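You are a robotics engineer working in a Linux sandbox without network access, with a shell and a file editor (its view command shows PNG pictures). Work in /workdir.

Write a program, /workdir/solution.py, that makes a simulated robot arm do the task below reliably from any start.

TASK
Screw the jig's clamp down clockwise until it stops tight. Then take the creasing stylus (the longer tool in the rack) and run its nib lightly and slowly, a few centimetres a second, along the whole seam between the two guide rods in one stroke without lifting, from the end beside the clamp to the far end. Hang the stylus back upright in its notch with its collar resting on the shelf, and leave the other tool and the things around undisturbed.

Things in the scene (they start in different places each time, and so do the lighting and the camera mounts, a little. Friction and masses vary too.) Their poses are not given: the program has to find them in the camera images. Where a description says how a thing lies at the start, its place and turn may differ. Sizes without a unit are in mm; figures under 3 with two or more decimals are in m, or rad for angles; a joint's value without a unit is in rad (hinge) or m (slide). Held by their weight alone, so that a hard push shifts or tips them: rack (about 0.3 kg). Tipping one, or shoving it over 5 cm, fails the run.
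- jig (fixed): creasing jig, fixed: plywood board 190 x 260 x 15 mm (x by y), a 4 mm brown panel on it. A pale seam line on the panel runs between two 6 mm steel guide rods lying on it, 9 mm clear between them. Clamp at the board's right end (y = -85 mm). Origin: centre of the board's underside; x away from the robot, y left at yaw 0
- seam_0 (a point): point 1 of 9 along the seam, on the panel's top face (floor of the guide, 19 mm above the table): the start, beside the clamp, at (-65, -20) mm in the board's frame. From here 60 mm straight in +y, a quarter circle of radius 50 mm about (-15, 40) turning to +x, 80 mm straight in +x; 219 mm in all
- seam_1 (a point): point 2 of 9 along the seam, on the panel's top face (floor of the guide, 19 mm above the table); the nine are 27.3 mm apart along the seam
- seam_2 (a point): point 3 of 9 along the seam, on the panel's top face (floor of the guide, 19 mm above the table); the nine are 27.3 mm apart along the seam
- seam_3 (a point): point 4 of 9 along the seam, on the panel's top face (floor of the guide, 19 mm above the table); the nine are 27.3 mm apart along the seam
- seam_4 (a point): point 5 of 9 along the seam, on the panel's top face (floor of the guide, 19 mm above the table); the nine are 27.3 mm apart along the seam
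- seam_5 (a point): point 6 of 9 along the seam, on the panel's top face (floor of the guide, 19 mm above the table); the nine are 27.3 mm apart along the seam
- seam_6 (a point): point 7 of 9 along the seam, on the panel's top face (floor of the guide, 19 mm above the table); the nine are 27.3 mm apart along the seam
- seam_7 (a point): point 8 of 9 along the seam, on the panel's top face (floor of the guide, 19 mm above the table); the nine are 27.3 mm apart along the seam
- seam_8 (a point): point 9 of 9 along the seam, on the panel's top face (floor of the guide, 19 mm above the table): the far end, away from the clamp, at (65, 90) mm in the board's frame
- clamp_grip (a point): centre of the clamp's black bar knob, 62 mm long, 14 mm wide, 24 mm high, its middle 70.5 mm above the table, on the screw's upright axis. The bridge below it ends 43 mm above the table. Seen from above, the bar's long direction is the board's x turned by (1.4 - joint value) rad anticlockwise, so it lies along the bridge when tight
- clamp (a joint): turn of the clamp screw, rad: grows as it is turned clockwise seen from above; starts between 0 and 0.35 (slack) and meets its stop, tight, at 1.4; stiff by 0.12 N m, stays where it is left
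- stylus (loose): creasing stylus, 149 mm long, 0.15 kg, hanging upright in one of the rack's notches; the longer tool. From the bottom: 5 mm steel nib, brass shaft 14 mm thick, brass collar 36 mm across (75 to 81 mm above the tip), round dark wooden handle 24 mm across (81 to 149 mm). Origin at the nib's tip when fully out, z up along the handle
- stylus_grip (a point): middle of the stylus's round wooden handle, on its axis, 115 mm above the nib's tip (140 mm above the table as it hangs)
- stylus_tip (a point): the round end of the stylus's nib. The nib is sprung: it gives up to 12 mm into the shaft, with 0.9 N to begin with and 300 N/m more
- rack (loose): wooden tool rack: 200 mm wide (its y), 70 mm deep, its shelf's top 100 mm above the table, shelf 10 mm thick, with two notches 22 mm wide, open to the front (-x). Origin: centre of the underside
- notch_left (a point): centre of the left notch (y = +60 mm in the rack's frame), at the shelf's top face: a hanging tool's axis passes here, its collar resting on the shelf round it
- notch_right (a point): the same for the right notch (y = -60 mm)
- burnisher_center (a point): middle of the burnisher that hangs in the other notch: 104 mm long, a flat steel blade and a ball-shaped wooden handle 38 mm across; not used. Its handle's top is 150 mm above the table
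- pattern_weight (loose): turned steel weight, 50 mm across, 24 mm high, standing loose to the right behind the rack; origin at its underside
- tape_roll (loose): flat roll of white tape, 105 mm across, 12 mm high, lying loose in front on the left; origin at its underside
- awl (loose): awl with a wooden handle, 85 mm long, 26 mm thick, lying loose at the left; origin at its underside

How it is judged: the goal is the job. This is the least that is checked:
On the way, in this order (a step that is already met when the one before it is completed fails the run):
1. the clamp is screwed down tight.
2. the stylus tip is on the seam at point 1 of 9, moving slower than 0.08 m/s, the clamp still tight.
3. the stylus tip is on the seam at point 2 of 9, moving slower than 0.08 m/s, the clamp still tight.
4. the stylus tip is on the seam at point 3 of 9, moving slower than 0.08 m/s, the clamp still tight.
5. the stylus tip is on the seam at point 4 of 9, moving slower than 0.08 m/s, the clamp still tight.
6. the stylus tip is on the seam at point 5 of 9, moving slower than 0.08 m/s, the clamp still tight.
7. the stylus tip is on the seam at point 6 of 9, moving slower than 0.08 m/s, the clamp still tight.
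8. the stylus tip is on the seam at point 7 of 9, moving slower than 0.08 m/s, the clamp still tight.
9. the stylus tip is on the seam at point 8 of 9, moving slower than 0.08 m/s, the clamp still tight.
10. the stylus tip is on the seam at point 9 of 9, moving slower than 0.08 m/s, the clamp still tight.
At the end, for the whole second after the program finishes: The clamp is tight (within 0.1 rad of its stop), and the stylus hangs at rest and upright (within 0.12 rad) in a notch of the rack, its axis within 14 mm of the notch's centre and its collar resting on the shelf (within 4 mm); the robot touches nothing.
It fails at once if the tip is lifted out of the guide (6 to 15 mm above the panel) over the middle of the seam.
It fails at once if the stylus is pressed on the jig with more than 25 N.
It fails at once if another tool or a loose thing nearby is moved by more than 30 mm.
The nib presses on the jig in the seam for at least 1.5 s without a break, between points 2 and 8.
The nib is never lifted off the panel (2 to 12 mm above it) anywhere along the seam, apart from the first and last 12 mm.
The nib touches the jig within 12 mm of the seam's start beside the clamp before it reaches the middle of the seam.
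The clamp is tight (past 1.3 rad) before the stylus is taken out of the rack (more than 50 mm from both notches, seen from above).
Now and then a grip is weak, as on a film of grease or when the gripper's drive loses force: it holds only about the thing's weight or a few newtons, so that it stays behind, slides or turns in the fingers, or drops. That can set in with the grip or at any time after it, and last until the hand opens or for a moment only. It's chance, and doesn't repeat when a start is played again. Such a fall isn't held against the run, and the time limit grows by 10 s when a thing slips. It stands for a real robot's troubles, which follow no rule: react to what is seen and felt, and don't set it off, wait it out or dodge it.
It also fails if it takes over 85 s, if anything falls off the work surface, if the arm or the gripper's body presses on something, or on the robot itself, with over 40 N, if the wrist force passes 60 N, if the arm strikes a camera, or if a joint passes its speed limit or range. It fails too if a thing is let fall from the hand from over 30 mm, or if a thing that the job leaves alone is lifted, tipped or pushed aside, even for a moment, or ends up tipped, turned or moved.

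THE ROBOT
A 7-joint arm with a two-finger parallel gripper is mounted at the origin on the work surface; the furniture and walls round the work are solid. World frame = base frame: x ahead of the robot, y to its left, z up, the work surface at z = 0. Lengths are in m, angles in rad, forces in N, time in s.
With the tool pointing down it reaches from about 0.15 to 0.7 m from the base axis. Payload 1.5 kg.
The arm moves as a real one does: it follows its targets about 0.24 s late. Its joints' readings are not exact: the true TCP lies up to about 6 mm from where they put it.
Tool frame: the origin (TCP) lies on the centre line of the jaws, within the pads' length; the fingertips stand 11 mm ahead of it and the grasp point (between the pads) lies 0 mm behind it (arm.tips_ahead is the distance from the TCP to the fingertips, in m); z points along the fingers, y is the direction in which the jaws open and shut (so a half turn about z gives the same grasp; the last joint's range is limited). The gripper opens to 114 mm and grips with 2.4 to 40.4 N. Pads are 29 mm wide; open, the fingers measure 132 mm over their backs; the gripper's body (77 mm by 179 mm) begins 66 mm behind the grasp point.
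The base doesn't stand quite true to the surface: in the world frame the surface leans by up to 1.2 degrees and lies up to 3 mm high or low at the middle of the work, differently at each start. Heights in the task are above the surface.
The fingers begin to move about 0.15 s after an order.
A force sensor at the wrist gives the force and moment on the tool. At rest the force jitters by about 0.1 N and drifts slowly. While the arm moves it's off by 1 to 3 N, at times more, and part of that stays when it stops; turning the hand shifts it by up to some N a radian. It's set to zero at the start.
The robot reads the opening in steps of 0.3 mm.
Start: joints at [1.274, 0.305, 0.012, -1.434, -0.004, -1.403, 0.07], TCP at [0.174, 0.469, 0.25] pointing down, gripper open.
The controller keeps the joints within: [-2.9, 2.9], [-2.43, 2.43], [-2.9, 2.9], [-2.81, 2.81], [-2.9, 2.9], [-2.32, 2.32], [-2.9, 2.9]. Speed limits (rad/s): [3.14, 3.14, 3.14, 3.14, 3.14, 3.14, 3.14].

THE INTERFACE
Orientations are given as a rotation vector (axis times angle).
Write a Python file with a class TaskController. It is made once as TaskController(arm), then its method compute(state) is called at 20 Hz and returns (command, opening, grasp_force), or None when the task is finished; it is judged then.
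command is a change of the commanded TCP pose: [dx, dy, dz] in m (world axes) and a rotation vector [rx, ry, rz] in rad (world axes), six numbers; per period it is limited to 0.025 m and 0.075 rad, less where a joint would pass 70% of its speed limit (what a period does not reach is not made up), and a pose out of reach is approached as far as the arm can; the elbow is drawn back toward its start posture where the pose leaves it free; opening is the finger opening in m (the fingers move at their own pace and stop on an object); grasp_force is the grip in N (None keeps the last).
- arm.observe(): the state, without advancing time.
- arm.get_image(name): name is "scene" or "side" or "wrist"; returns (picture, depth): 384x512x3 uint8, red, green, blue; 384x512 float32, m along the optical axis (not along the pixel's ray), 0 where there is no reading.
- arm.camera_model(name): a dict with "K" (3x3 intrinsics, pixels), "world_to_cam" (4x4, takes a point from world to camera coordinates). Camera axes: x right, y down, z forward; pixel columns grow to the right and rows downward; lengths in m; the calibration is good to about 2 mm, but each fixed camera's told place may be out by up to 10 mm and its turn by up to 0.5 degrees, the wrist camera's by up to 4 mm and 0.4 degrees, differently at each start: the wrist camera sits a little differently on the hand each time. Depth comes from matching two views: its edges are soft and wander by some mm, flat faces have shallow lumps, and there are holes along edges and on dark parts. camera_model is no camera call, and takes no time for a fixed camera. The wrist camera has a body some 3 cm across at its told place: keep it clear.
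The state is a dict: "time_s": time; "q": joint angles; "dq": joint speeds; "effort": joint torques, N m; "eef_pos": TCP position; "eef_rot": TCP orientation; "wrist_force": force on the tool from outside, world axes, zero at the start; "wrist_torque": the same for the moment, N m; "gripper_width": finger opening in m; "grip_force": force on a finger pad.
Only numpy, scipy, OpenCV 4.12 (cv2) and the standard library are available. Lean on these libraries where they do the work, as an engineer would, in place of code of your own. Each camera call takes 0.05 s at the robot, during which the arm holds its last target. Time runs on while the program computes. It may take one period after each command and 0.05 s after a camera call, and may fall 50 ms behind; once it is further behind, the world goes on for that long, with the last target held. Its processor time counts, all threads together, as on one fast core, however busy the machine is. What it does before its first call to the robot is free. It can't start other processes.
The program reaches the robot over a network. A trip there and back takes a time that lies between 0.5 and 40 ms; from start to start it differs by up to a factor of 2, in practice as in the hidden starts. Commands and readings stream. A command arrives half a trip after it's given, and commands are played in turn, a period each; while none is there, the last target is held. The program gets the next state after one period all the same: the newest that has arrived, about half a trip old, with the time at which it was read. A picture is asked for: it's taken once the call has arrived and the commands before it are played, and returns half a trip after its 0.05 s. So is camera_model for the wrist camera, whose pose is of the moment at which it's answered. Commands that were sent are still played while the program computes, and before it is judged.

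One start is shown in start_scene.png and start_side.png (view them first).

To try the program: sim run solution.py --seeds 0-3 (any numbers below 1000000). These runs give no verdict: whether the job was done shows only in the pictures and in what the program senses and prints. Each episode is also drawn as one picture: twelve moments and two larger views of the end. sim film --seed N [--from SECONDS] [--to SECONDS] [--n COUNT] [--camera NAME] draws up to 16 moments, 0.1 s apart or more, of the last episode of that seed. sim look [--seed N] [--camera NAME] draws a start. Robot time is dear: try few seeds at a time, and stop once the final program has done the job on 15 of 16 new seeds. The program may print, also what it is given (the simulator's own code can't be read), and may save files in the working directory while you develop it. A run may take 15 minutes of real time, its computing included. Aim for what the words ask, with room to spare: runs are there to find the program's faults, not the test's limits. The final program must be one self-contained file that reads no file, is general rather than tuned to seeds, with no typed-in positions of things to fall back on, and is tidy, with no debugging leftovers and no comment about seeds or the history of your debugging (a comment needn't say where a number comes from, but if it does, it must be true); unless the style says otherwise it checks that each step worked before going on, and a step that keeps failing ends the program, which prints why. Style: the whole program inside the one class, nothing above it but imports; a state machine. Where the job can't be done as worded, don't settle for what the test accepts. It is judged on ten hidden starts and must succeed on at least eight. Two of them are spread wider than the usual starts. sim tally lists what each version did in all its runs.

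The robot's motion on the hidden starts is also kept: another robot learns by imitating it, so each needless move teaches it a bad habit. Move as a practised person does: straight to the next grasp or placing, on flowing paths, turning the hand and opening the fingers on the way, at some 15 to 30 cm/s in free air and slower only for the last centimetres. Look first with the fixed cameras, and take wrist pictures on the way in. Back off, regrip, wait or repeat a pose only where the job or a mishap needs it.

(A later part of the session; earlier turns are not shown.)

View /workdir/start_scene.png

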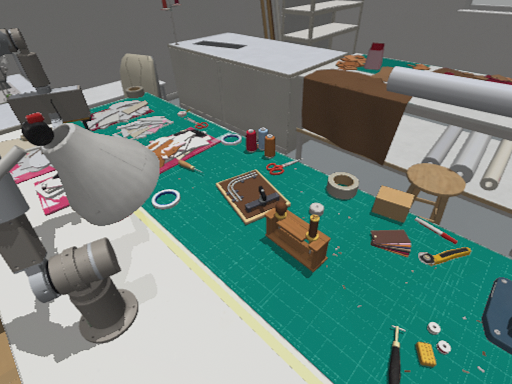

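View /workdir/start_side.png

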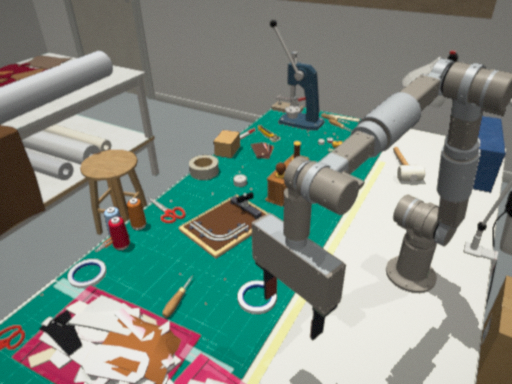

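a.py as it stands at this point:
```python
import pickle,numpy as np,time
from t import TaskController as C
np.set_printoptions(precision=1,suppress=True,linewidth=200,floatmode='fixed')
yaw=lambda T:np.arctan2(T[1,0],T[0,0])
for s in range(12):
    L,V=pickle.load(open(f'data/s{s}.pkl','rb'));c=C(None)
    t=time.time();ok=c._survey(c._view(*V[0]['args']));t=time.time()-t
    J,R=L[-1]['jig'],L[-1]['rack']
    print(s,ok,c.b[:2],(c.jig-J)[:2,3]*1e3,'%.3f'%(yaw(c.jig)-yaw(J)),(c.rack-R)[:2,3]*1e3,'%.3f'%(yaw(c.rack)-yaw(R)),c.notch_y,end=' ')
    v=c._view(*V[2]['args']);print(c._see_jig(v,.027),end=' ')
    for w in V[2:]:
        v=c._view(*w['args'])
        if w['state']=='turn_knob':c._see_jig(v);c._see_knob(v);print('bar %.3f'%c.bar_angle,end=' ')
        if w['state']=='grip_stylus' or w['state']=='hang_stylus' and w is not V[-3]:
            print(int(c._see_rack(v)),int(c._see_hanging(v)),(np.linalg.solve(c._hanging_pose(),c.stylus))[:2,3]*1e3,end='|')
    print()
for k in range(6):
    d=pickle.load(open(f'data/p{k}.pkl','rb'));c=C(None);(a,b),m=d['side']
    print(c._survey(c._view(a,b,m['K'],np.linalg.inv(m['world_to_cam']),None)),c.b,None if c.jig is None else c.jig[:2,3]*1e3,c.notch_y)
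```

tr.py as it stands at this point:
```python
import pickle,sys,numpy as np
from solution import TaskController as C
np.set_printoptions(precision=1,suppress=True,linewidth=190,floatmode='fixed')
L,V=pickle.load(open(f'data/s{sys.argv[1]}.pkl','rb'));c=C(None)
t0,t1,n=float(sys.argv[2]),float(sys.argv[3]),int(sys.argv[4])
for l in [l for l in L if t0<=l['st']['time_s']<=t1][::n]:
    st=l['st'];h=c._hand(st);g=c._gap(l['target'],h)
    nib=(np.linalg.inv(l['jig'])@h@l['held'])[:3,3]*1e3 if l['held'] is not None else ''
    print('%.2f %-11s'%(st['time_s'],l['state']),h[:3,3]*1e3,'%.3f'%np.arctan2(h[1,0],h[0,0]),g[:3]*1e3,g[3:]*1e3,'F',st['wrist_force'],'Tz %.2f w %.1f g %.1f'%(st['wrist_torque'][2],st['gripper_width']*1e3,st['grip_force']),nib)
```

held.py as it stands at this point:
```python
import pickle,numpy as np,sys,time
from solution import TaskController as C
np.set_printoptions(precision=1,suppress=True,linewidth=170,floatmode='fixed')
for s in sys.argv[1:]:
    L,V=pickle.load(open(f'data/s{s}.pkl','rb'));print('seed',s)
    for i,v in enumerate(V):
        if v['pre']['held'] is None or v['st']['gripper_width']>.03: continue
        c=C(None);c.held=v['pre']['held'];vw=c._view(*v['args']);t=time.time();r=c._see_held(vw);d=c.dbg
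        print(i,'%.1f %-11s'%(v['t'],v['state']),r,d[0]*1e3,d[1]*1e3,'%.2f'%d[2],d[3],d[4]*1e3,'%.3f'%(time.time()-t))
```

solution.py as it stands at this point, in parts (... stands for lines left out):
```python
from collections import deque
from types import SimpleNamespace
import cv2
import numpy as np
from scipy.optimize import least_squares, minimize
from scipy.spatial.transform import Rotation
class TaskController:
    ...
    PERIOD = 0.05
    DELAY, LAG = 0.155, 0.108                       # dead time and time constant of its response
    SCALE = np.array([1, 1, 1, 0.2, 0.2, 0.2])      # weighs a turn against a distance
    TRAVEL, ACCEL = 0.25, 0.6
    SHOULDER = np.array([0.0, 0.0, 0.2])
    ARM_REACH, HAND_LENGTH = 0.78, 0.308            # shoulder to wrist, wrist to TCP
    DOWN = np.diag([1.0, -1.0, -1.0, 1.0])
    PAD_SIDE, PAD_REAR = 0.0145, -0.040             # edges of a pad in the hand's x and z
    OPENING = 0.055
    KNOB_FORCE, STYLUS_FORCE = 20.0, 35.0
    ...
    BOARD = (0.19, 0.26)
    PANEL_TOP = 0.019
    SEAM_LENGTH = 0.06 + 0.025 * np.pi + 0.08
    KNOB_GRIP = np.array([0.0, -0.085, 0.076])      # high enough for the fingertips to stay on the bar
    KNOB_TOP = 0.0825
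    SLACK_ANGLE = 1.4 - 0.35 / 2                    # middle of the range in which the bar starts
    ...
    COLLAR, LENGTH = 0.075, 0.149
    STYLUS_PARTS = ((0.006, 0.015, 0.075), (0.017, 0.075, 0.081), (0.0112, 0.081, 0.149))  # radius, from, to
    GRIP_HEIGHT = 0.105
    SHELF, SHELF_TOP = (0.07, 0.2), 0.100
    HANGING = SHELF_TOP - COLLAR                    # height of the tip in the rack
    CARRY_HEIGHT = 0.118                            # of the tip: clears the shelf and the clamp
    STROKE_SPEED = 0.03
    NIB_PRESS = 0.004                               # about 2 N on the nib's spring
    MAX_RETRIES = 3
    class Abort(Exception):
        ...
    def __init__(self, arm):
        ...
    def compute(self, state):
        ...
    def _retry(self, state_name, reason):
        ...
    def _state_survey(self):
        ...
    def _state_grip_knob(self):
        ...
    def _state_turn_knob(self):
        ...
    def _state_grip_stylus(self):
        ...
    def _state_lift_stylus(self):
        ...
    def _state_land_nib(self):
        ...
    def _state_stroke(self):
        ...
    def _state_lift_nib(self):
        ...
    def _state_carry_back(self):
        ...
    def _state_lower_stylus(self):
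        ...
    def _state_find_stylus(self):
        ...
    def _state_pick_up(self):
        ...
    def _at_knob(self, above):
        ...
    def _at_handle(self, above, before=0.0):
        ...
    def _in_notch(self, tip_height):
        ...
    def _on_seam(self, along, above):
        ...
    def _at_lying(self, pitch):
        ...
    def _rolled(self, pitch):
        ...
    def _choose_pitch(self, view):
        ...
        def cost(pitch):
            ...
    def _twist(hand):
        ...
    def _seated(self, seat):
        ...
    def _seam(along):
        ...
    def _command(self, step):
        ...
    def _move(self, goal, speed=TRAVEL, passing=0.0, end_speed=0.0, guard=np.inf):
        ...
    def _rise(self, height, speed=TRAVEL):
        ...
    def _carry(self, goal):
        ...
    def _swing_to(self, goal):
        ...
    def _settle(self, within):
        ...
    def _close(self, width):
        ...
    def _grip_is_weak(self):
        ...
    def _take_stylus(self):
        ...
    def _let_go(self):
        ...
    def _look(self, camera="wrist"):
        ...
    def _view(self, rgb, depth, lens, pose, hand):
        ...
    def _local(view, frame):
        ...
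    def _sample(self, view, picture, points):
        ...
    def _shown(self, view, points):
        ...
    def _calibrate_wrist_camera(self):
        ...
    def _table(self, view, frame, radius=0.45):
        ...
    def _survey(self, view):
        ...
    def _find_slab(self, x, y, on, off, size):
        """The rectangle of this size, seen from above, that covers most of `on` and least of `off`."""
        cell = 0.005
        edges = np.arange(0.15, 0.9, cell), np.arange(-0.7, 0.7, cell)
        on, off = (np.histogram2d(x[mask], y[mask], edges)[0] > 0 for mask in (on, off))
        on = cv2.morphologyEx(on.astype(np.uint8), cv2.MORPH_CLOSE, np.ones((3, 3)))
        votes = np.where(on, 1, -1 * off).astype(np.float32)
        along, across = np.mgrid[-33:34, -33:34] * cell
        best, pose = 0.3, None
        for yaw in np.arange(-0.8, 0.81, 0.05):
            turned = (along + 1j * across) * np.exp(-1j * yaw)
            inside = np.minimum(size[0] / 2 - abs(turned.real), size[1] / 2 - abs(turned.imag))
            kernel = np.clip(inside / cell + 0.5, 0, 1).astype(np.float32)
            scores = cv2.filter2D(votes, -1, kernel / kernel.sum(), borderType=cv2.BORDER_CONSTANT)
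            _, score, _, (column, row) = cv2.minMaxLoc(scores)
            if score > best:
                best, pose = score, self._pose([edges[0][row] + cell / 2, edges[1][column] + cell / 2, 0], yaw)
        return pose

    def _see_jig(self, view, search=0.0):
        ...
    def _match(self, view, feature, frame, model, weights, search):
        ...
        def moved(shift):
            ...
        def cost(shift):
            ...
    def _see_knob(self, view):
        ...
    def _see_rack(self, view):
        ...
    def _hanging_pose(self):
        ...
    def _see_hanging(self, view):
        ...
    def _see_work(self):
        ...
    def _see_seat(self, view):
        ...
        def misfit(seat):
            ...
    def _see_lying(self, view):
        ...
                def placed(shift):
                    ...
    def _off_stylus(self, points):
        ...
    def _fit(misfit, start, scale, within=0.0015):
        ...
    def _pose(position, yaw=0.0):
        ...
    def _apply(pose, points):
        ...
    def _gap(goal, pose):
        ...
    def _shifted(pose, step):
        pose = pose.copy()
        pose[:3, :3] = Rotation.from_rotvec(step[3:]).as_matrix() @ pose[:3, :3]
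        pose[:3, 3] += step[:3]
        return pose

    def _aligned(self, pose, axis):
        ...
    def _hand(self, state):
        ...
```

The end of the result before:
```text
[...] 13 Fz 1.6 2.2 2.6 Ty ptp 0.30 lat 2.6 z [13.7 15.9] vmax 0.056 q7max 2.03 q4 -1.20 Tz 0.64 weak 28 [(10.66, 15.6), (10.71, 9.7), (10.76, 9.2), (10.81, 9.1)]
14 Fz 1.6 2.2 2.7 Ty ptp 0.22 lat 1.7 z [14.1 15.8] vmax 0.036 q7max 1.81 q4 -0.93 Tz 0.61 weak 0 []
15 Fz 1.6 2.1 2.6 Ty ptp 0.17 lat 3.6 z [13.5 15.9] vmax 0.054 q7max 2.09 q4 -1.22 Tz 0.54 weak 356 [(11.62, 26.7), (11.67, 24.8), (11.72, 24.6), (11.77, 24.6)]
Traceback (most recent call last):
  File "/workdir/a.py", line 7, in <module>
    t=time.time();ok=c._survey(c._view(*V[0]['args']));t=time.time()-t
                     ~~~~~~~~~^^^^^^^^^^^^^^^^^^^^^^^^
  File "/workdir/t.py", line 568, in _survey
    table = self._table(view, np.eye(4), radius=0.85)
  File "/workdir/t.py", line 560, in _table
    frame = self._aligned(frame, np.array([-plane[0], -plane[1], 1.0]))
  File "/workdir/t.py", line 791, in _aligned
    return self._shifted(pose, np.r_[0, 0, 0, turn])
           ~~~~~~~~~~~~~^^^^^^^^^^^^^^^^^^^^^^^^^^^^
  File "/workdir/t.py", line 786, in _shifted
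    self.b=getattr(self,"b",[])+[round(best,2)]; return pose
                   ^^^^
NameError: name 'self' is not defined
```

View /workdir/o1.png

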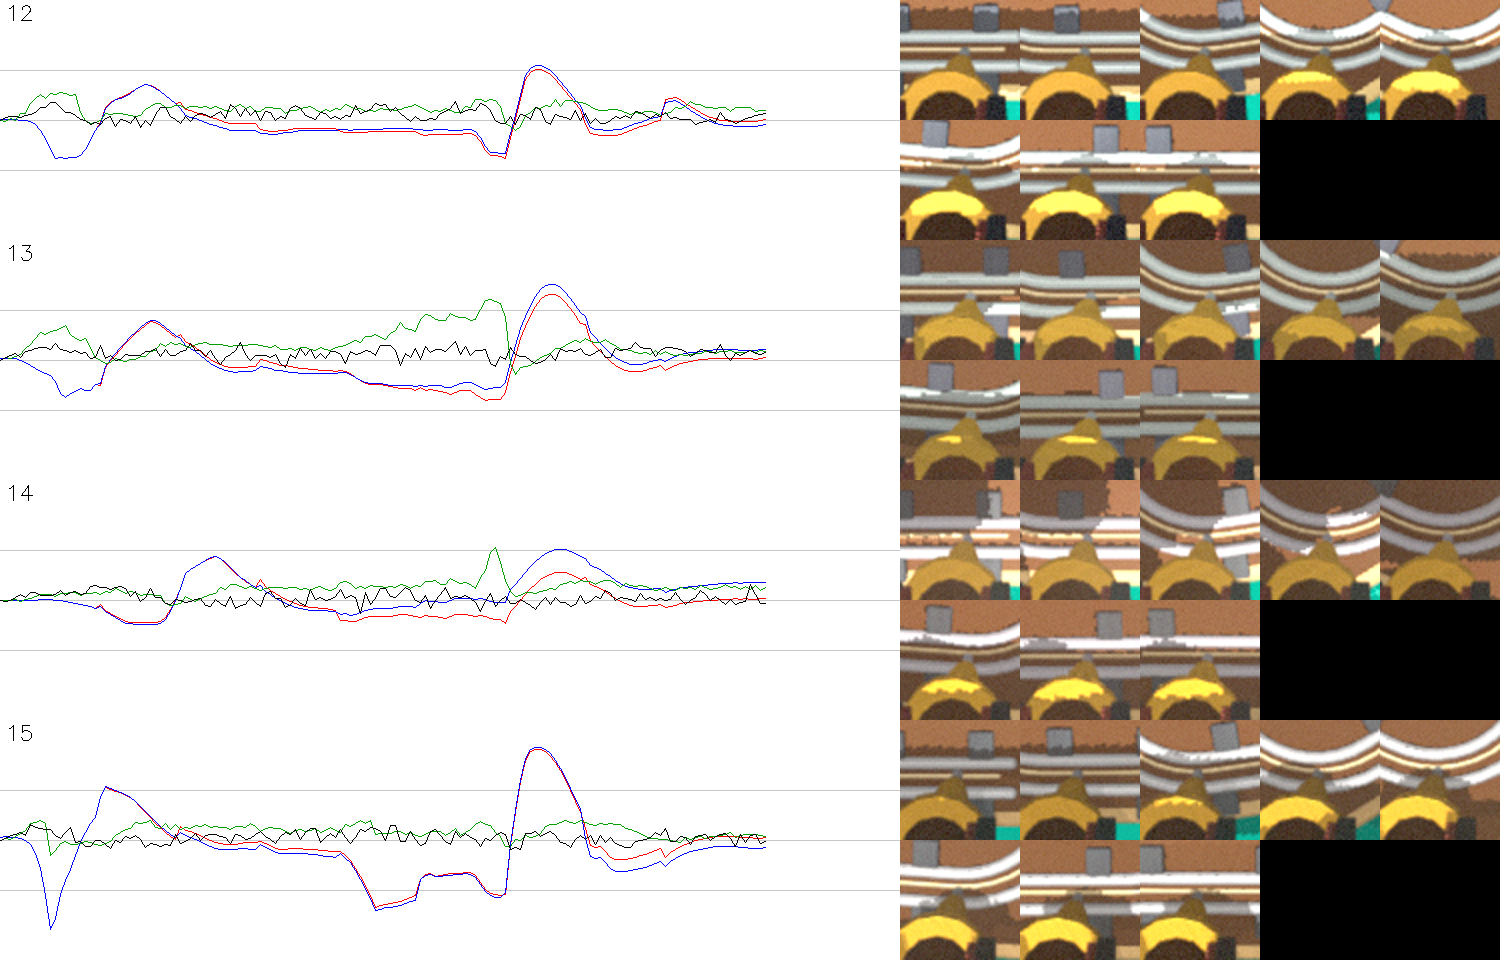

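```bash
cd /workdir; python - <<'E'
s=open('solution.py').read().replace("yaw)\n        return pose\n","yaw)\n        self.b=getattr(self,'b',[])+[round(best,2)]; return pose\n");open('t.py','w').write(s)
E
python a.py
cat > held.py <<'E'
import pickle,numpy as np,sys,time
np.set_printoptions(precision=1,suppress=True,linewidth=170,floatmode='fixed')
for s in sys.argv[1:]:
    L,V=pickle.load(open(f'data/s{s}.pkl','rb'));print('seed',s);last=None
    for l in L:
        if l['seat'] is not None and (last is None or (l['seat']!=last).any()): print('%.1f %-12s'%(l['st']['time_s'],l['state']),l['seat']*1e3,'w %.1f g %.1f cpu %.3f'%(l['st']['gripper_width']*1e3,l['st']['grip_force'],l['cpu']))
        last=l['seat']
E
python held.py 13 15 12; python tr.py 13 10.3 15.6 3;python tr.py 15 27.6 31.5 3; python tr.py 12 4.3 7.5 3
```

```text
0 True [0.79, 0.67] [-5.1  2.0] -0.004 [6.9 2.9] 0.033 -0.06 True bar -0.012 1 1 [ 3.2 -2.6]|1 1 [ 0.5 -0.1]|1 0 [0.0 0.0]|1 1 [ 0.2 -1.1]|
1 True [0.73, 0.64] [-1.0 -0.9] -0.010 [8.0 1.7] -0.008 0.06 True bar -0.008 1 0 [0.0 0.0]|1 1 [2.7 7.7]|1 1 [1.0 0.1]|1 0 [0.0 0.0]|1 1 [ 1.1 -0.9]|
2 True [0.8, 0.6] [-7.7 11.7] 0.006 [ 2.5 13.6] -0.014 -0.06 True bar -0.026 1 1 [ 1.0 -0.0]|1 1 [-0.3  0.0]|1 0 [-0.0  0.0]|1 1 [ 0.6 -0.6]|
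3 True [0.82, 0.71] [-1.3  7.7] 0.004 [8.2 4.9] 0.027 -0.06 True bar 0.021 1 1 [ 0.3 -0.1]|1 1 [ 0.6 -0.4]|1 0 [0.0 0.0]|1 1 [-0.5 -1.3]|
4 True [0.78, 0.66] [-8.9  4.9] 0.007 [-0.5  6.5] 0.023 0.06 True bar -0.001 1 1 [0.7 0.9]|1 1 [ 0.4 -0.5]|1 0 [0.0 0.0]|1 1 [-0.7 -0.1]|
5 True [0.8, 0.68] [ 1.1 11.1] -0.010 [8.3 4.6] 0.046 -0.06 True bar -0.004 1 1 [-0.4  0.6]|1 1 [0.3 0.3]|1 0 [-0.0  0.0]|1 1 [ 1.2 -1.8]|
6 True [0.79, 0.65] [-2.9  8.7] 0.032 [8.8 8.3] 0.000 -0.06 True bar -0.004 1 1 [-0.1 -0.3]|1 1 [ 0.5 -0.5]|1 0 [-0.0 -0.0]|1 1 [0.3 0.4]|
7 True [0.79, 0.68] [-7.8  2.9] 0.022 [-1.3  8.2] 0.040 0.06 True bar -0.012 1 1 [ 1.1 -1.0]|1 1 [ 0.8 -0.8]|1 0 [0.0 0.0]|1 1 [-0.3 -0.8]|
8 True [0.8, 0.65] [ 8.1 -1.7] 0.038 [12.5  5.5] 0.019 -0.06 True bar 0.004 1 1 [ 0.6 -0.3]|1 1 [ 0.6 -0.5]|1 0 [-0.0 -0.0]|1 1 [-1.2 -0.3]|
9 True [0.74, 0.65] [-11.0   5.2] 0.031 [-0.5 10.2] 0.026 0.06 True bar -0.004 1 1 [0.7 0.9]|1 1 [ 0.7 -0.3]|1 0 [0.0 0.0]|1 1 [ 1.5 -1.0]|
10 True [0.83, 0.6] [-1.0  6.3] 0.017 [ 8.9 13.1] -0.008 0.06 True bar 0.009 1 1 [1.4 0.5]|1 1 [-0.7 -0.0]|1 0 [0.0 0.0]|1 1 [ 0.4 -0.0]|
11 True [0.8, 0.64] [-11.9   1.4] -0.008 [-3.5  1.9] 0.065 0.06 True bar -0.026 1 1 [0.0 1.7]|1 1 [0.4 0.0]|1 0 [0.0 0.0]|1 1 [-3.0 -0.5]|
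False [0.6, 0.57] [537.5  82.4] None
False [0.82, 0.3] None None
False [0.56, 0.3] None None
False [0.44, 0.5] [492.4 117.5] None
False [0.77, 0.57] [587.4  17.5] None
False [0.8, 0.55] [537.5 192.5] None
seed 13
10.5 lift_stylus  [ -0.1 103.8   3.0] w 23.3 g 35.0 cpu 0.000
11.0 lower_stylus [  0.4 123.0   1.9] w 23.6 g 9.1 cpu 0.047
11.2 lower_stylus [  2.6 143.3  -5.2] w 23.6 g 9.1 cpu 0.051
15.5 lift_stylus  [ -0.2 105.1   0.5] w 23.3 g 35.0 cpu 0.002
16.0 lift_stylus  [  0.1 105.0   1.3] w 23.3 g 35.0 cpu 0.023
16.4 land_nib     [  0.3 104.8   1.4] w 23.3 g 35.0 cpu 0.020
17.9 land_nib     [  0.5 104.8   2.5] w 23.3 g 35.0 cpu 0.030
18.6 land_nib     [  0.5 104.7   3.2] w 23.3 g 35.0 cpu 0.024
19.2 land_nib     [  0.6 104.7   2.8] w 23.3 g 35.0 cpu 0.021
21.4 stroke       [  0.6 104.6   1.3] w 23.3 g 35.0 cpu 0.021
22.2 stroke       [  0.6 104.6   2.2] w 23.3 g 35.0 cpu 0.023
23.1 stroke       [  0.7 104.6   4.1] w 23.3 g 35.0 cpu 0.019
23.9 stroke       [  0.6 104.6   4.5] w 23.3 g 35.0 cpu 0.025
24.8 stroke       [  0.6 104.6   4.9] w 23.3 g 35.0 cpu 0.021
25.7 stroke       [  0.6 104.6   5.7] w 23.3 g 35.0 cpu 0.026
26.6 stroke       [  0.6 104.6   7.1] w 23.3 g 35.0 cpu 0.029
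27.4 stroke       [  0.6 104.6   5.7] w 23.3 g 35.0 cpu 0.025
28.9 lift_nib     [  0.6 104.6   5.4] w 23.3 g 35.0 cpu 0.021
29.2 carry_back   [  0.6 104.7   4.1] w 23.3 g 35.0 cpu 0.025
31.8 lower_stylus [  0.6 104.7   4.4] w 23.3 g 35.0 cpu 0.021
seed 15
11.5 lift_stylus  [ -0.3 103.2   3.1] w 23.3 g 35.0 cpu 0.000
11.9 lift_stylus  [ -0.1 102.8   1.7] w 23.6 g 24.6 cpu 0.023
12.3 land_nib     [  0.0 102.5   2.6] w 23.6 g 24.6 cpu 0.019
14.1 land_nib     [  0.1 102.3   3.0] w 23.6 g 24.6 cpu 0.024
14.8 land_nib     [  0.1 102.2   4.3] w 23.6 g 24.6 cpu 0.037
15.5 land_nib     [  0.2 102.1   2.9] w 23.6 g 24.6 cpu 0.021
17.7 stroke       [  0.2 102.0   8.3] w 23.6 g 24.6 cpu 0.021
18.5 stroke       [  0.2 101.8  11.5] w 23.6 g 24.6 cpu 0.023
19.4 stroke       [  0.2 101.7  13.8] w 23.6 g 24.6 cpu 0.021
20.3 stroke       [  0.1 101.7  15.2] w 23.6 g 24.6 cpu 0.021
21.1 stroke       [  0.1 101.6  21.9] w 23.6 g 24.6 cpu 0.024
22.0 stroke       [  0.2 101.6  23.1] w 23.6 g 24.6 cpu 0.025
22.9 stroke       [  0.2 101.5  15.1] w 23.6 g 24.6 cpu 0.025
23.8 stroke       [  0.2 101.4  12.5] w 23.6 g 24.6 cpu 0.026
25.2 lift_nib     [  0.2 101.4  10.0] w 23.6 g 24.6 cpu 0.015
25.6 carry_back   [  0.3 101.4   6.8] w 23.6 g 24.6 cpu 0.017
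28.5 lower_stylus [  0.2 101.4   7.1] w 23.6 g 24.6 cpu 0.027
seed 12
11.1 lift_stylus  [ -0.3 103.5   2.8] w 23.3 g 35.0 cpu 0.000
11.6 lift_stylus  [ -0.2 103.6   2.0] w 23.3 g 35.0 cpu 0.023
12.0 land_nib     [ -0.2 103.7   1.1] w 23.3 g 35.0 cpu 0.020
13.8 land_nib     [ -0.1 103.7  -0.2] w 23.3 g 35.0 cpu 0.037
14.5 land_nib     [ -0.2 103.7   2.0] w 23.3 g 35.0 cpu 0.027
15.1 land_nib     [ -0.2 103.7   3.2] w 23.3 g 35.0 cpu 0.020
17.3 stroke       [ -0.2 103.7   2.8] w 23.3 g 35.0 cpu 0.022
18.1 stroke       [ -0.2 103.7   2.5] w 23.3 g 35.0 cpu 0.026
19.0 stroke       [ -0.2 103.7   1.6] w 23.3 g 35.0 cpu 0.025
19.8 stroke       [ -0.2 103.7   2.0] w 23.3 g 35.0 cpu 0.020
20.7 stroke       [ -0.2 103.7   1.7] w 23.3 g 35.0 cpu 0.023
21.6 stroke       [ -0.2 103.7   1.0] w 23.3 g 35.0 cpu 0.023
22.4 stroke       [ -0.1 103.7  -1.5] w 23.3 g 35.0 cpu 0.024
23.3 stroke       [ -0.2 103.7   2.5] w 23.3 g 35.0 cpu 0.036
24.8 lift_nib     [ -0.3 103.7   2.4] w 23.3 g 35.0 cpu 0.018
25.1 carry_back   [ -0.2 103.8   2.9] w 23.3 g 35.0 cpu 0.017
27.9 lower_stylus [ -0.3 103.8   2.1] w 23.3 g 35.0 cpu 0.034
10.31 grip_stylus [ 493.1 -181.1  129.8] -0.194 [-0.1 -0.9  0.5] [-0.2 -1.4 -1.7] F [0.9 0.6 0.1] Tz -0.04 w 37.4 g 0.0 
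10.46 grip_stylus [ 493.1 -181.2  129.1] -0.194 [-0.1 -0.8  1.2] [-0.9 -2.2 -1.6] F [1.1 1.1 1.5] Tz -0.02 w 23.3 g 35.0 
10.61 lift_stylus [ 493.1 -181.2  129.1] -0.194 [ 0.0 -0.7  7.2] [-1.5 -2.7 -1.4] F [1.3 1.3 2.1] Tz -0.02 w 23.3 g 35.0 [  14.1 -336.6   23.0]
10.76 lift_stylus [ 492.3 -182.2  130.4] -0.196 [ 0.9  0.3 18.6] [-0.4 -2.7  0.7] F [ 1.4  0.7 -1.2] Tz -0.03 w 23.6 g 9.2 [  13.3 -337.7   24.3]
10.91 lift_stylus [ 489.9 -182.0  136.9] -0.197 [ 3.5  0.0 32.1] [-1.9 -7.2  2.1] F [ 1.4  0.8 -1.2] Tz -0.04 w 23.6 g 9.1 [  10.4 -337.3   30.8]
11.12 lower_stylus [ 492.6 -182.5  160.7] -0.197 [ 0.9  0.6 13.3] [0.2 0.1 1.7] F [ 0.8  0.3 -0.4] Tz -0.02 w 23.6 g 9.1 [  13.1 -338.0   35.5]
11.32 lower_stylus [ 493.8 -182.6  172.4] -0.196 [1.4 0.2 2.8] [ 0.5 -1.2 -1.6] F [ 1.2  0.6 -0.6] Tz -0.03 w 23.6 g 9.1 [  11.4 -337.6   26.9]
11.47 lower_stylus [ 494.2 -182.3  174.6] -0.197 [ 1.1 -0.1 -3.1] [-0.1 -1.8 -1.1] F [ 1.0  0.6 -0.6] Tz -0.02 w 23.6 g 9.1 [  11.7 -337.3   29.1]
11.62 lower_stylus [ 494.8 -182.5  174.8] -0.198 [ 0.5  0.0 -6.3] [-0.0 -1.1 -0.3] F [0.4 0.6 0.6] Tz -0.02 w 23.6 g 9.1 [  12.5 -337.4   29.2]
11.77 lower_stylus [ 497.6 -183.0  174.3] -0.198 [-2.2  0.6 -5.8] [ 2.1  7.0 -0.4] F [0.9 0.6 0.9] Tz -0.02 w 23.6 g 9.1 [  16.4 -338.4   28.8]
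11.92 lower_stylus [ 497.6 -183.0  172.1] -0.198 [-2.2  0.6 -3.6] [ 2.5  8.1 -0.4] F [1.4 0.3 0.8] Tz -0.02 w 23.6 g 9.1 [  16.6 -338.4   26.6]
12.07 lower_stylus [ 497.3 -182.9  170.2] -0.198 [-1.9  0.5 -1.7] [ 2.4  8.1 -0.2] F [1.3 0.1 0.8] Tz -0.02 w 23.6 g 9.1 [  16.2 -338.3   24.7]
12.22 lower_stylus [ 495.9 -182.6  168.6] -0.198 [-0.5  0.2 -0.1] [ 1.0  3.2 -0.1] F [1.3 0.4 0.9] Tz -0.02 w 23.6 g 9.1 
12.37 lower_stylus [ 494.1 -182.1  166.7] -0.199 [ 1.2 -0.3  1.7] [-1.8 -3.7  0.8] F [ 1.2  0.8 -0.1] Tz -0.02 w 26.2 g 0.0 
12.52 lower_stylus [ 493.3 -181.5  166.0] -0.198 [ 2.1 -0.9  9.3] [-2.8 -7.9 -0.0] F [1.2 0.6 0.0] Tz -0.02 w 41.3 g 0.0 
12.67 lower_stylus [ 492.7 -180.9  165.9] -0.198 [ 2.8 -1.4 34.8] [ -3.7 -11.3  -0.8] F [ 1.2  0.6 -0.2] Tz -0.03 w 53.8 g 0.0 
12.82 lower_stylus [ 491.5 -180.8  177.1] -0.198 [ 4.2 -1.4 48.3] [ -5.5 -18.7  -0.5] F [ 1.2  1.1 -0.6] Tz -0.01 w 55.1 g 0.0 
12.97 lower_stylus [ 495.2 -182.1  201.0] -0.198 [ 0.6 -0.1 42.0] [-1.9 -7.2 -0.3] F [1.3 1.5 0.3] Tz -0.03 w 55.1 g 0.0 
13.12 lower_stylus [ 495.9 -182.4  222.9] -0.198 [-0.1  0.2 30.2] [-0.9 -4.4 -0.2] F [ 1.4 -0.1  0.4] Tz -0.02 w 55.1 g 0.0 
13.27 grip_stylus [ 496.2 -182.4  240.0] -0.198 [-1.4  0.3 11.4] [-0.2 -1.8 -0.2] F [0.8 0.9 0.7] Tz -0.02 w 55.1 g 0.0 
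13.47 grip_stylus [ 496.0 -182.4  250.8] -0.198 [ -9.3   1.4 -14.2] [ 1.3  4.6 -0.4] F [ 1.0  0.5 -0.0] Tz -0.03 w 55.1 g 0.0 
13.68 grip_stylus [ 491.2 -181.2  244.4] -0.198 [ -6.6   0.5 -22.1] [ 1.5  6.7 -0.5] F [ 1.5  0.6 -0.4] Tz -0.02 w 55.1 g 0.0 
13.82 grip_stylus [ 486.2 -180.5  234.2] -0.198 [ -0.1  -0.3 -26.9] [ 0.8  1.8 -0.9] F [1.3 0.1 0.1] Tz -0.02 w 55.1 g 0.0 
13.97 grip_stylus [ 485.2 -180.7  223.5] -0.199 [  2.3  -0.3 -31.1] [ 1.9  5.2 -0.3] F [0.8 0.4 0.9] Tz -0.02 w 55.1 g 0.0 
14.18 grip_stylus [ 486.5 -181.1  203.0] -0.199 [  2.6  -0.4 -27.1] [1.2 3.4 0.1] F [ 1.2  0.7 -0.2] Tz -0.03 w 55.1 g 0.0 
14.32 grip_stylus [ 487.8 -181.7  189.3] -0.199 [  3.3  -0.4 -31.3] [0.9 1.5 0.4] F [ 1.0  0.7 -0.4] Tz -0.02 w 55.1 g 0.0 
14.47 grip_stylus [ 489.2 -182.6  173.0] -0.200 [  3.6  -0.0 -31.6] [ 0.8 -0.1  1.3] F [ 1.3  0.6 -0.3] Tz -0.02 w 55.1 g 0.0 
14.62 grip_stylus [ 491.0 -182.9  155.7] -0.200 [  2.8  -0.1 -24.1] [ 0.1 -1.0  1.0] F [ 1.6  0.6 -0.3] Tz -0.03 w 55.1 g 0.0 
14.78 grip_stylus [ 492.7 -182.9  141.5] -0.199 [  1.2  -0.2 -11.4] [-0.4 -0.7  0.5] F [ 1.2  0.7 -0.3] Tz -0.02 w 55.1 g 0.0 
14.93 grip_stylus [ 494.1 -182.9  133.8] -0.199 [-0.2 -0.1 -3.7] [-0.3  1.4  0.3] F [ 1.3  0.4 -0.1] Tz -0.02 w 55.1 g 0.0 
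15.07 grip_stylus [ 494.5 -182.8  131.4] -0.199 [-0.6 -0.3 -1.3] [-0.4  2.1  0.3] F [1.0 0.6 0.1] Tz -0.03 w 55.1 g 0.0 
15.22 grip_stylus [ 494.1 -182.8  130.6] -0.199 [-0.2 -0.2 -0.5] [-0.2  0.8 -0.0] F [1.2 0.8 0.1] Tz -0.03 w 42.6 g 0.0 
15.38 grip_stylus [ 493.8 -182.9  130.3] -0.198 [ 0.1 -0.2 -0.2] [-0.1 -0.2 -0.2] F [1.2 0.8 0.0] Tz -0.03 w 25.9 g 0.0 
15.53 lift_stylus [ 493.8 -182.7  130.2] -0.198 [ 0.2 -0.3  3.9] [-0.3 -0.5 -0.1] F [1.2 0.9 0.8] Tz -0.03 w 23.3 g 35.0 [  14.9 -338.2   22.8]
27.63 carry_back  [ 470.9 -198.7  220.8] -0.728 [-23.3 -55.2  -6.1] [  3.9  10.1 197.6] F [ 0.0 -0.7 -0.8] Tz -0.02 w 23.6 g 24.6 [  44.8 -243.5  124.8]
27.78 carry_back  [ 458.4 -227.3  219.4] -0.624 [-21.5 -55.8  -5.8] [  4.8   8.7 197.7] F [-0.0 -0.6 -0.8] Tz -0.03 w 23.6 g 24.6 [  40.6 -274.8  124.0]
27.93 carry_back  [ 447.5 -256.5  218.2] -0.520 [-20.1 -52.7  -5.6] [  6.0   8.4 186.6] F [ 0.5 -0.5 -1.5] Tz -0.02 w 23.6 g 24.6 [  38.1 -306.0  123.4]
28.08 carry_back  [ 436.9 -285.0  217.0] -0.419 [-17.0 -44.8  -5.2] [  7.2   7.5 159.9] F [-0.3 -0.5 -1.8] Tz -0.02 w 23.6 g 24.6 [  35.6 -336.6  122.7]
28.23 lower_stylus [ 427.5 -310.0  215.9] -0.331 [-12.3 -32.8  -6.7] [  8.1   6.7 118.4] F [-0.4 -0.0 -1.7] Tz -0.02 w 23.6 g 24.6 [  33.3 -363.5  122.1]
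28.38 lower_stylus [ 419.7 -330.0  214.4] -0.264 [ -6.7 -18.6  -7.3] [ 8.7  6.2 71.7] F [ 0.6 -0.9 -1.0] Tz -0.02 w 23.6 g 24.6 [  31.3 -385.1  121.0]
28.53 lower_stylus [ 413.0 -344.1  211.8] -0.223 [-0.1 -4.5 -6.9] [ 9.1  3.7 30.8] F [-0.2 -1.4 -1.2] Tz -0.02 w 23.6 g 24.6 [  28.7 -400.6  118.7]
28.74 lower_stylus [ 411.7 -348.1  207.2] -0.200 [ 1.3 -0.4 -9.1] [ 2.3 -1.3  6.6] F [ 0.1 -0.7 -0.9] Tz -0.02 w 23.6 g 24.6 [  27.7 -404.4  114.2]
28.89 lower_stylus [ 414.6 -347.9  202.9] -0.191 [ -1.5  -0.5 -11.5] [ 1.4 -1.7 -2.7] F [ 0.5 -1.1 -1.0] Tz -0.01 w 23.6 g 24.6 [  30.4 -403.4  109.9]
29.04 lower_stylus [ 414.7 -347.2  195.7] -0.190 [ -1.6  -1.0 -11.0] [-1.8 -4.3 -4.9] F [-0.1 -1.0 -1.1] Tz -0.01 w 23.6 g 24.6 [  29.9 -402.6  102.6]
29.19 lower_stylus [ 413.5 -347.0  188.2] -0.192 [ -0.4  -1.1 -10.3] [-4.3 -5.9 -3.7] F [ 0.1 -0.8 -0.8] Tz -0.02 w 23.6 g 24.6 [  28.5 -402.7   95.2]
29.34 lower_stylus [ 412.4 -347.5  181.7] -0.195 [  0.7  -0.4 -15.5] [-4.3 -5.8 -1.0] F [-0.0 -0.8 -1.2] Tz -0.03 w 23.6 g 24.6 [  27.5 -403.5   88.6]
29.49 lower_stylus [ 412.0 -347.9  174.3] -0.197 [  1.0   0.2 -23.1] [-3.1 -4.2  0.8] F [ 0.5 -1.3 -0.4] Tz -0.02 w 23.6 g 24.6 [  27.5 -404.2   81.3]
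29.64 lower_stylus [ 412.0 -347.7  162.6] -0.197 [  0.9   0.3 -26.2] [-2.5 -3.1  1.3] F [ 0.1 -1.0 -1.1] Tz -0.02 w 23.6 g 24.6 [  27.5 -404.3   69.6]
29.79 lower_stylus [ 412.1 -347.5  148.9] -0.197 [  0.8   0.3 -21.8] [-2.0 -2.4  1.2] F [ 0.3 -0.7 -1.2] Tz -0.02 w 23.6 g 24.6 [  27.5 -404.4   55.8]
29.94 lower_stylus [ 412.1 -347.2  136.2] -0.197 [  0.7   0.1 -12.9] [-1.8 -2.0  1.0] F [-0.2 -0.6 -1.5] Tz -0.01 w 23.6 g 24.6 [  27.4 -404.3   43.2]
30.09 lower_stylus [ 412.2 -347.2  128.4] -0.197 [ 0.6  0.1 -8.8] [-1.0 -1.3  0.8] F [ 0.5 -0.6 -1.4] Tz -0.02 w 23.6 g 24.6 [  27.6 -404.4   35.3]
30.24 lower_stylus [ 412.5 -347.2  123.5] -0.196 [ 0.3  0.1 -4.6] [-0.2 -0.3  0.6] F [ 0.3 -0.7 -1.0] Tz -0.02 w 23.6 g 24.6 [  28.0 -404.5   30.5]
30.39 lower_stylus [ 412.6 -347.1  120.4] -0.196 [ 0.2  0.0 -1.5] [0.0 0.0 0.3] F [ 0.3 -0.7 -1.0] Tz -0.02 w 23.6 g 24.6 
30.54 lower_stylus [ 412.8 -347.2  119.3] -0.196 [ 0.0  0.1 -0.4] [0.3 0.4 0.1] F [ 0.2 -0.7 -1.0] Tz -0.02 w 23.6 g 24.6 
30.69 lower_stylus [ 412.9 -347.3  119.3] -0.196 [-0.0  0.2 -0.4] [0.9 0.7 0.1] F [ 0.2 -0.6  0.3] Tz -0.02 w 34.8 g 0.0 
30.84 lower_stylus [ 412.9 -347.2  119.0] -0.196 [ 0.1 -0.1 13.4] [ 0.7  0.7 -0.1] F [ 0.2 -0.8  0.3] Tz -0.02 w 51.2 g 0.0 
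30.99 lower_stylus [ 410.8 -345.5  119.6] -0.196 [ 2.5 -2.4 40.7] [-5.6 -6.9 -0.1] F [ 0.1 -0.6 -0.3] Tz -0.02 w 54.8 g 0.0 
31.14 lower_stylus [ 411.8 -346.5  134.6] -0.196 [ 1.8 -1.8 48.0] [-5.2 -7.4 -0.1] F [ 0.7 -0.2  0.3] Tz -0.02 w 55.1 g 0.0 
31.29 lower_stylus [ 412.8 -347.6  158.1] -0.196 [ 1.0 -0.9 39.6] [-2.9 -5.5  0.2] F [ 0.8 -0.4  0.7] Tz -0.02 w 55.1 g 0.0 
31.44 lower_stylus [ 413.5 -348.1  178.7] -0.196 [ 0.4 -0.6 25.2] [-2.0 -4.1  0.0] F [-0.1 -0.5  0.5] Tz -0.00 w 55.1 g 0.0 
4.31 grip_knob   [486.4 -41.1  81.7] 0.871 [ 0.2 -0.2 -3.7] [-0.4 -1.2 -2.4] F [-0.8  0.8 -0.4] Tz -0.01 w 55.1 g 0.0 
4.46 grip_knob   [486.4 -41.4  79.1] 0.869 [ 0.1  0.0 -1.2] [ 0.0 -0.7 -0.6] F [-0.8  0.6  0.1] Tz -0.00 w 52.5 g 0.0 
4.61 grip_knob   [486.3 -41.5  77.6] 0.869 [0.3 0.2 0.3] [ 0.4 -1.8 -0.0] F [-0.8  0.6 -0.1] Tz 0.01 w 37.4 g 0.0 
4.76 grip_knob   [486.0 -41.6  76.4] 0.869 [0.5 0.3 1.5] [ 0.8 -3.5  0.1] F [-0.6  0.7 -0.0] Tz -0.00 w 20.3 g 0.0 
4.91 turn_knob   [485.9 -41.6  76.0] 0.870 [0.7 0.2 1.9] [ 1.0 -4.0 -8.5] F [-0.8  0.4 -1.3] Tz 0.05 w 14.1 g 20.0 
5.06 turn_knob   [485.9 -41.6  76.1] 0.869 [0.7 0.2 1.8] [  1.3  -4.0 -75.3] F [-0.1  0.2 -4.6] Tz 0.12 w 14.1 g 20.0 
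5.21 turn_knob   [485.9 -41.5  76.1] 0.840 [0.7 0.2 1.5] [   1.8   -5.1 -180.9] F [ 0.4 -0.1 -7.2] Tz 0.13 w 14.1 g 20.0 
5.36 turn_knob   [485.8 -41.5  76.2] 0.760 [0.8 0.1 1.0] [   2.1   -4.6 -266.0] F [  2.0  -0.7 -12.7] Tz 0.14 w 14.1 g 19.9 
5.51 turn_knob   [485.6 -41.4  76.2] 0.628 [1.1 0.0 0.2] [   2.0   -1.8 -299.4] F [  4.1  -0.7 -13.0] Tz 0.15 w 14.1 g 19.9 
5.66 turn_knob   [485.5 -41.3  76.2] 0.474 [ 1.3 -0.1 -0.3] [   1.8   -1.0 -310.0] F [  3.8  -0.6 -11.4] Tz 0.14 w 14.1 g 20.0 
5.81 turn_knob   [485.5 -41.2  76.2] 0.312 [ 1.5 -0.2 -0.7] [   1.3   -1.0 -306.8] F [ 2.4  0.1 -7.7] Tz 0.17 w 14.1 g 20.0 
5.96 turn_knob   [485.5 -41.0  76.1] 0.149 [ 1.5 -0.3 -0.9] [   0.4   -0.8 -260.6] F [ 1.8  0.1 -5.9] Tz 0.15 w 14.1 g 20.0 
6.11 turn_knob   [485.5 -40.9  76.1] 0.006 [ 1.5 -0.4 -1.1] [  -0.6   -0.0 -183.8] F [ 1.5 -0.1 -4.2] Tz 0.14 w 14.1 g 20.0 
6.26 turn_knob   [485.5 -40.8  76.1] -0.100 [ 1.5 -0.5 -1.2] [  -1.6    1.0 -100.4] F [ 0.6  0.6 -3.8] Tz 0.14 w 14.1 g 20.0 
6.41 turn_knob   [485.5 -40.8  76.1] -0.162 [ 1.5 -0.6 -1.3] [ -2.1   1.5 -56.3] F [ 1.2  0.3 -4.0] Tz 0.13 w 14.1 g 20.0 
6.56 turn_knob   [485.5 -40.7  76.1] -0.195 [ 1.5 -0.6 -1.3] [ -0.8   0.1 -41.2] F [-0.6  0.5 -1.4] Tz 0.14 w 14.1 g 20.0 
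6.71 turn_knob   [485.6 -40.7  76.1] -0.209 [ 1.4 -0.7 -1.2] [  0.9  -3.2 -39.3] F [-1.2  0.1  2.3] Tz 0.39 w 14.1 g 20.0 
6.86 turn_knob   [485.7 -40.7  75.9] -0.222 [ 1.3 -0.6 -1.1] [  2.5  -6.3 -26.5] F [-2.9  1.5  9.7] Tz 0.59 w 14.1 g 20.2 
7.01 turn_knob   [489.3 -43.2  74.6] -0.252 [-2.3  1.9  2.5] [1.6 3.9 3.6] F [ 0.8  0.7 -0.4] Tz 0.01 w 26.6 g 0.0 
7.16 turn_knob   [488.2 -42.4  74.5] -0.252 [-1.4  1.3 22.8] [0.8 0.6 3.7] F [-0.6  0.7 -0.4] Tz 0.01 w 43.3 g 0.0 
7.31 turn_knob   [484.3 -41.4  81.9] -0.250 [ 2.1  0.8 47.3] [-0.3 -6.7  1.5] F [-0.8  0.3 -0.9] Tz 0.00 w 54.1 g 0.0 
7.46 turn_knob   [482.9 -40.5 104.1] -0.248 [ 3.2  0.1 50.0] [-1.3 -9.8 -0.3] F [-0.4  0.9  0.5] Tz 0.01 w 55.1 g 0.0
```

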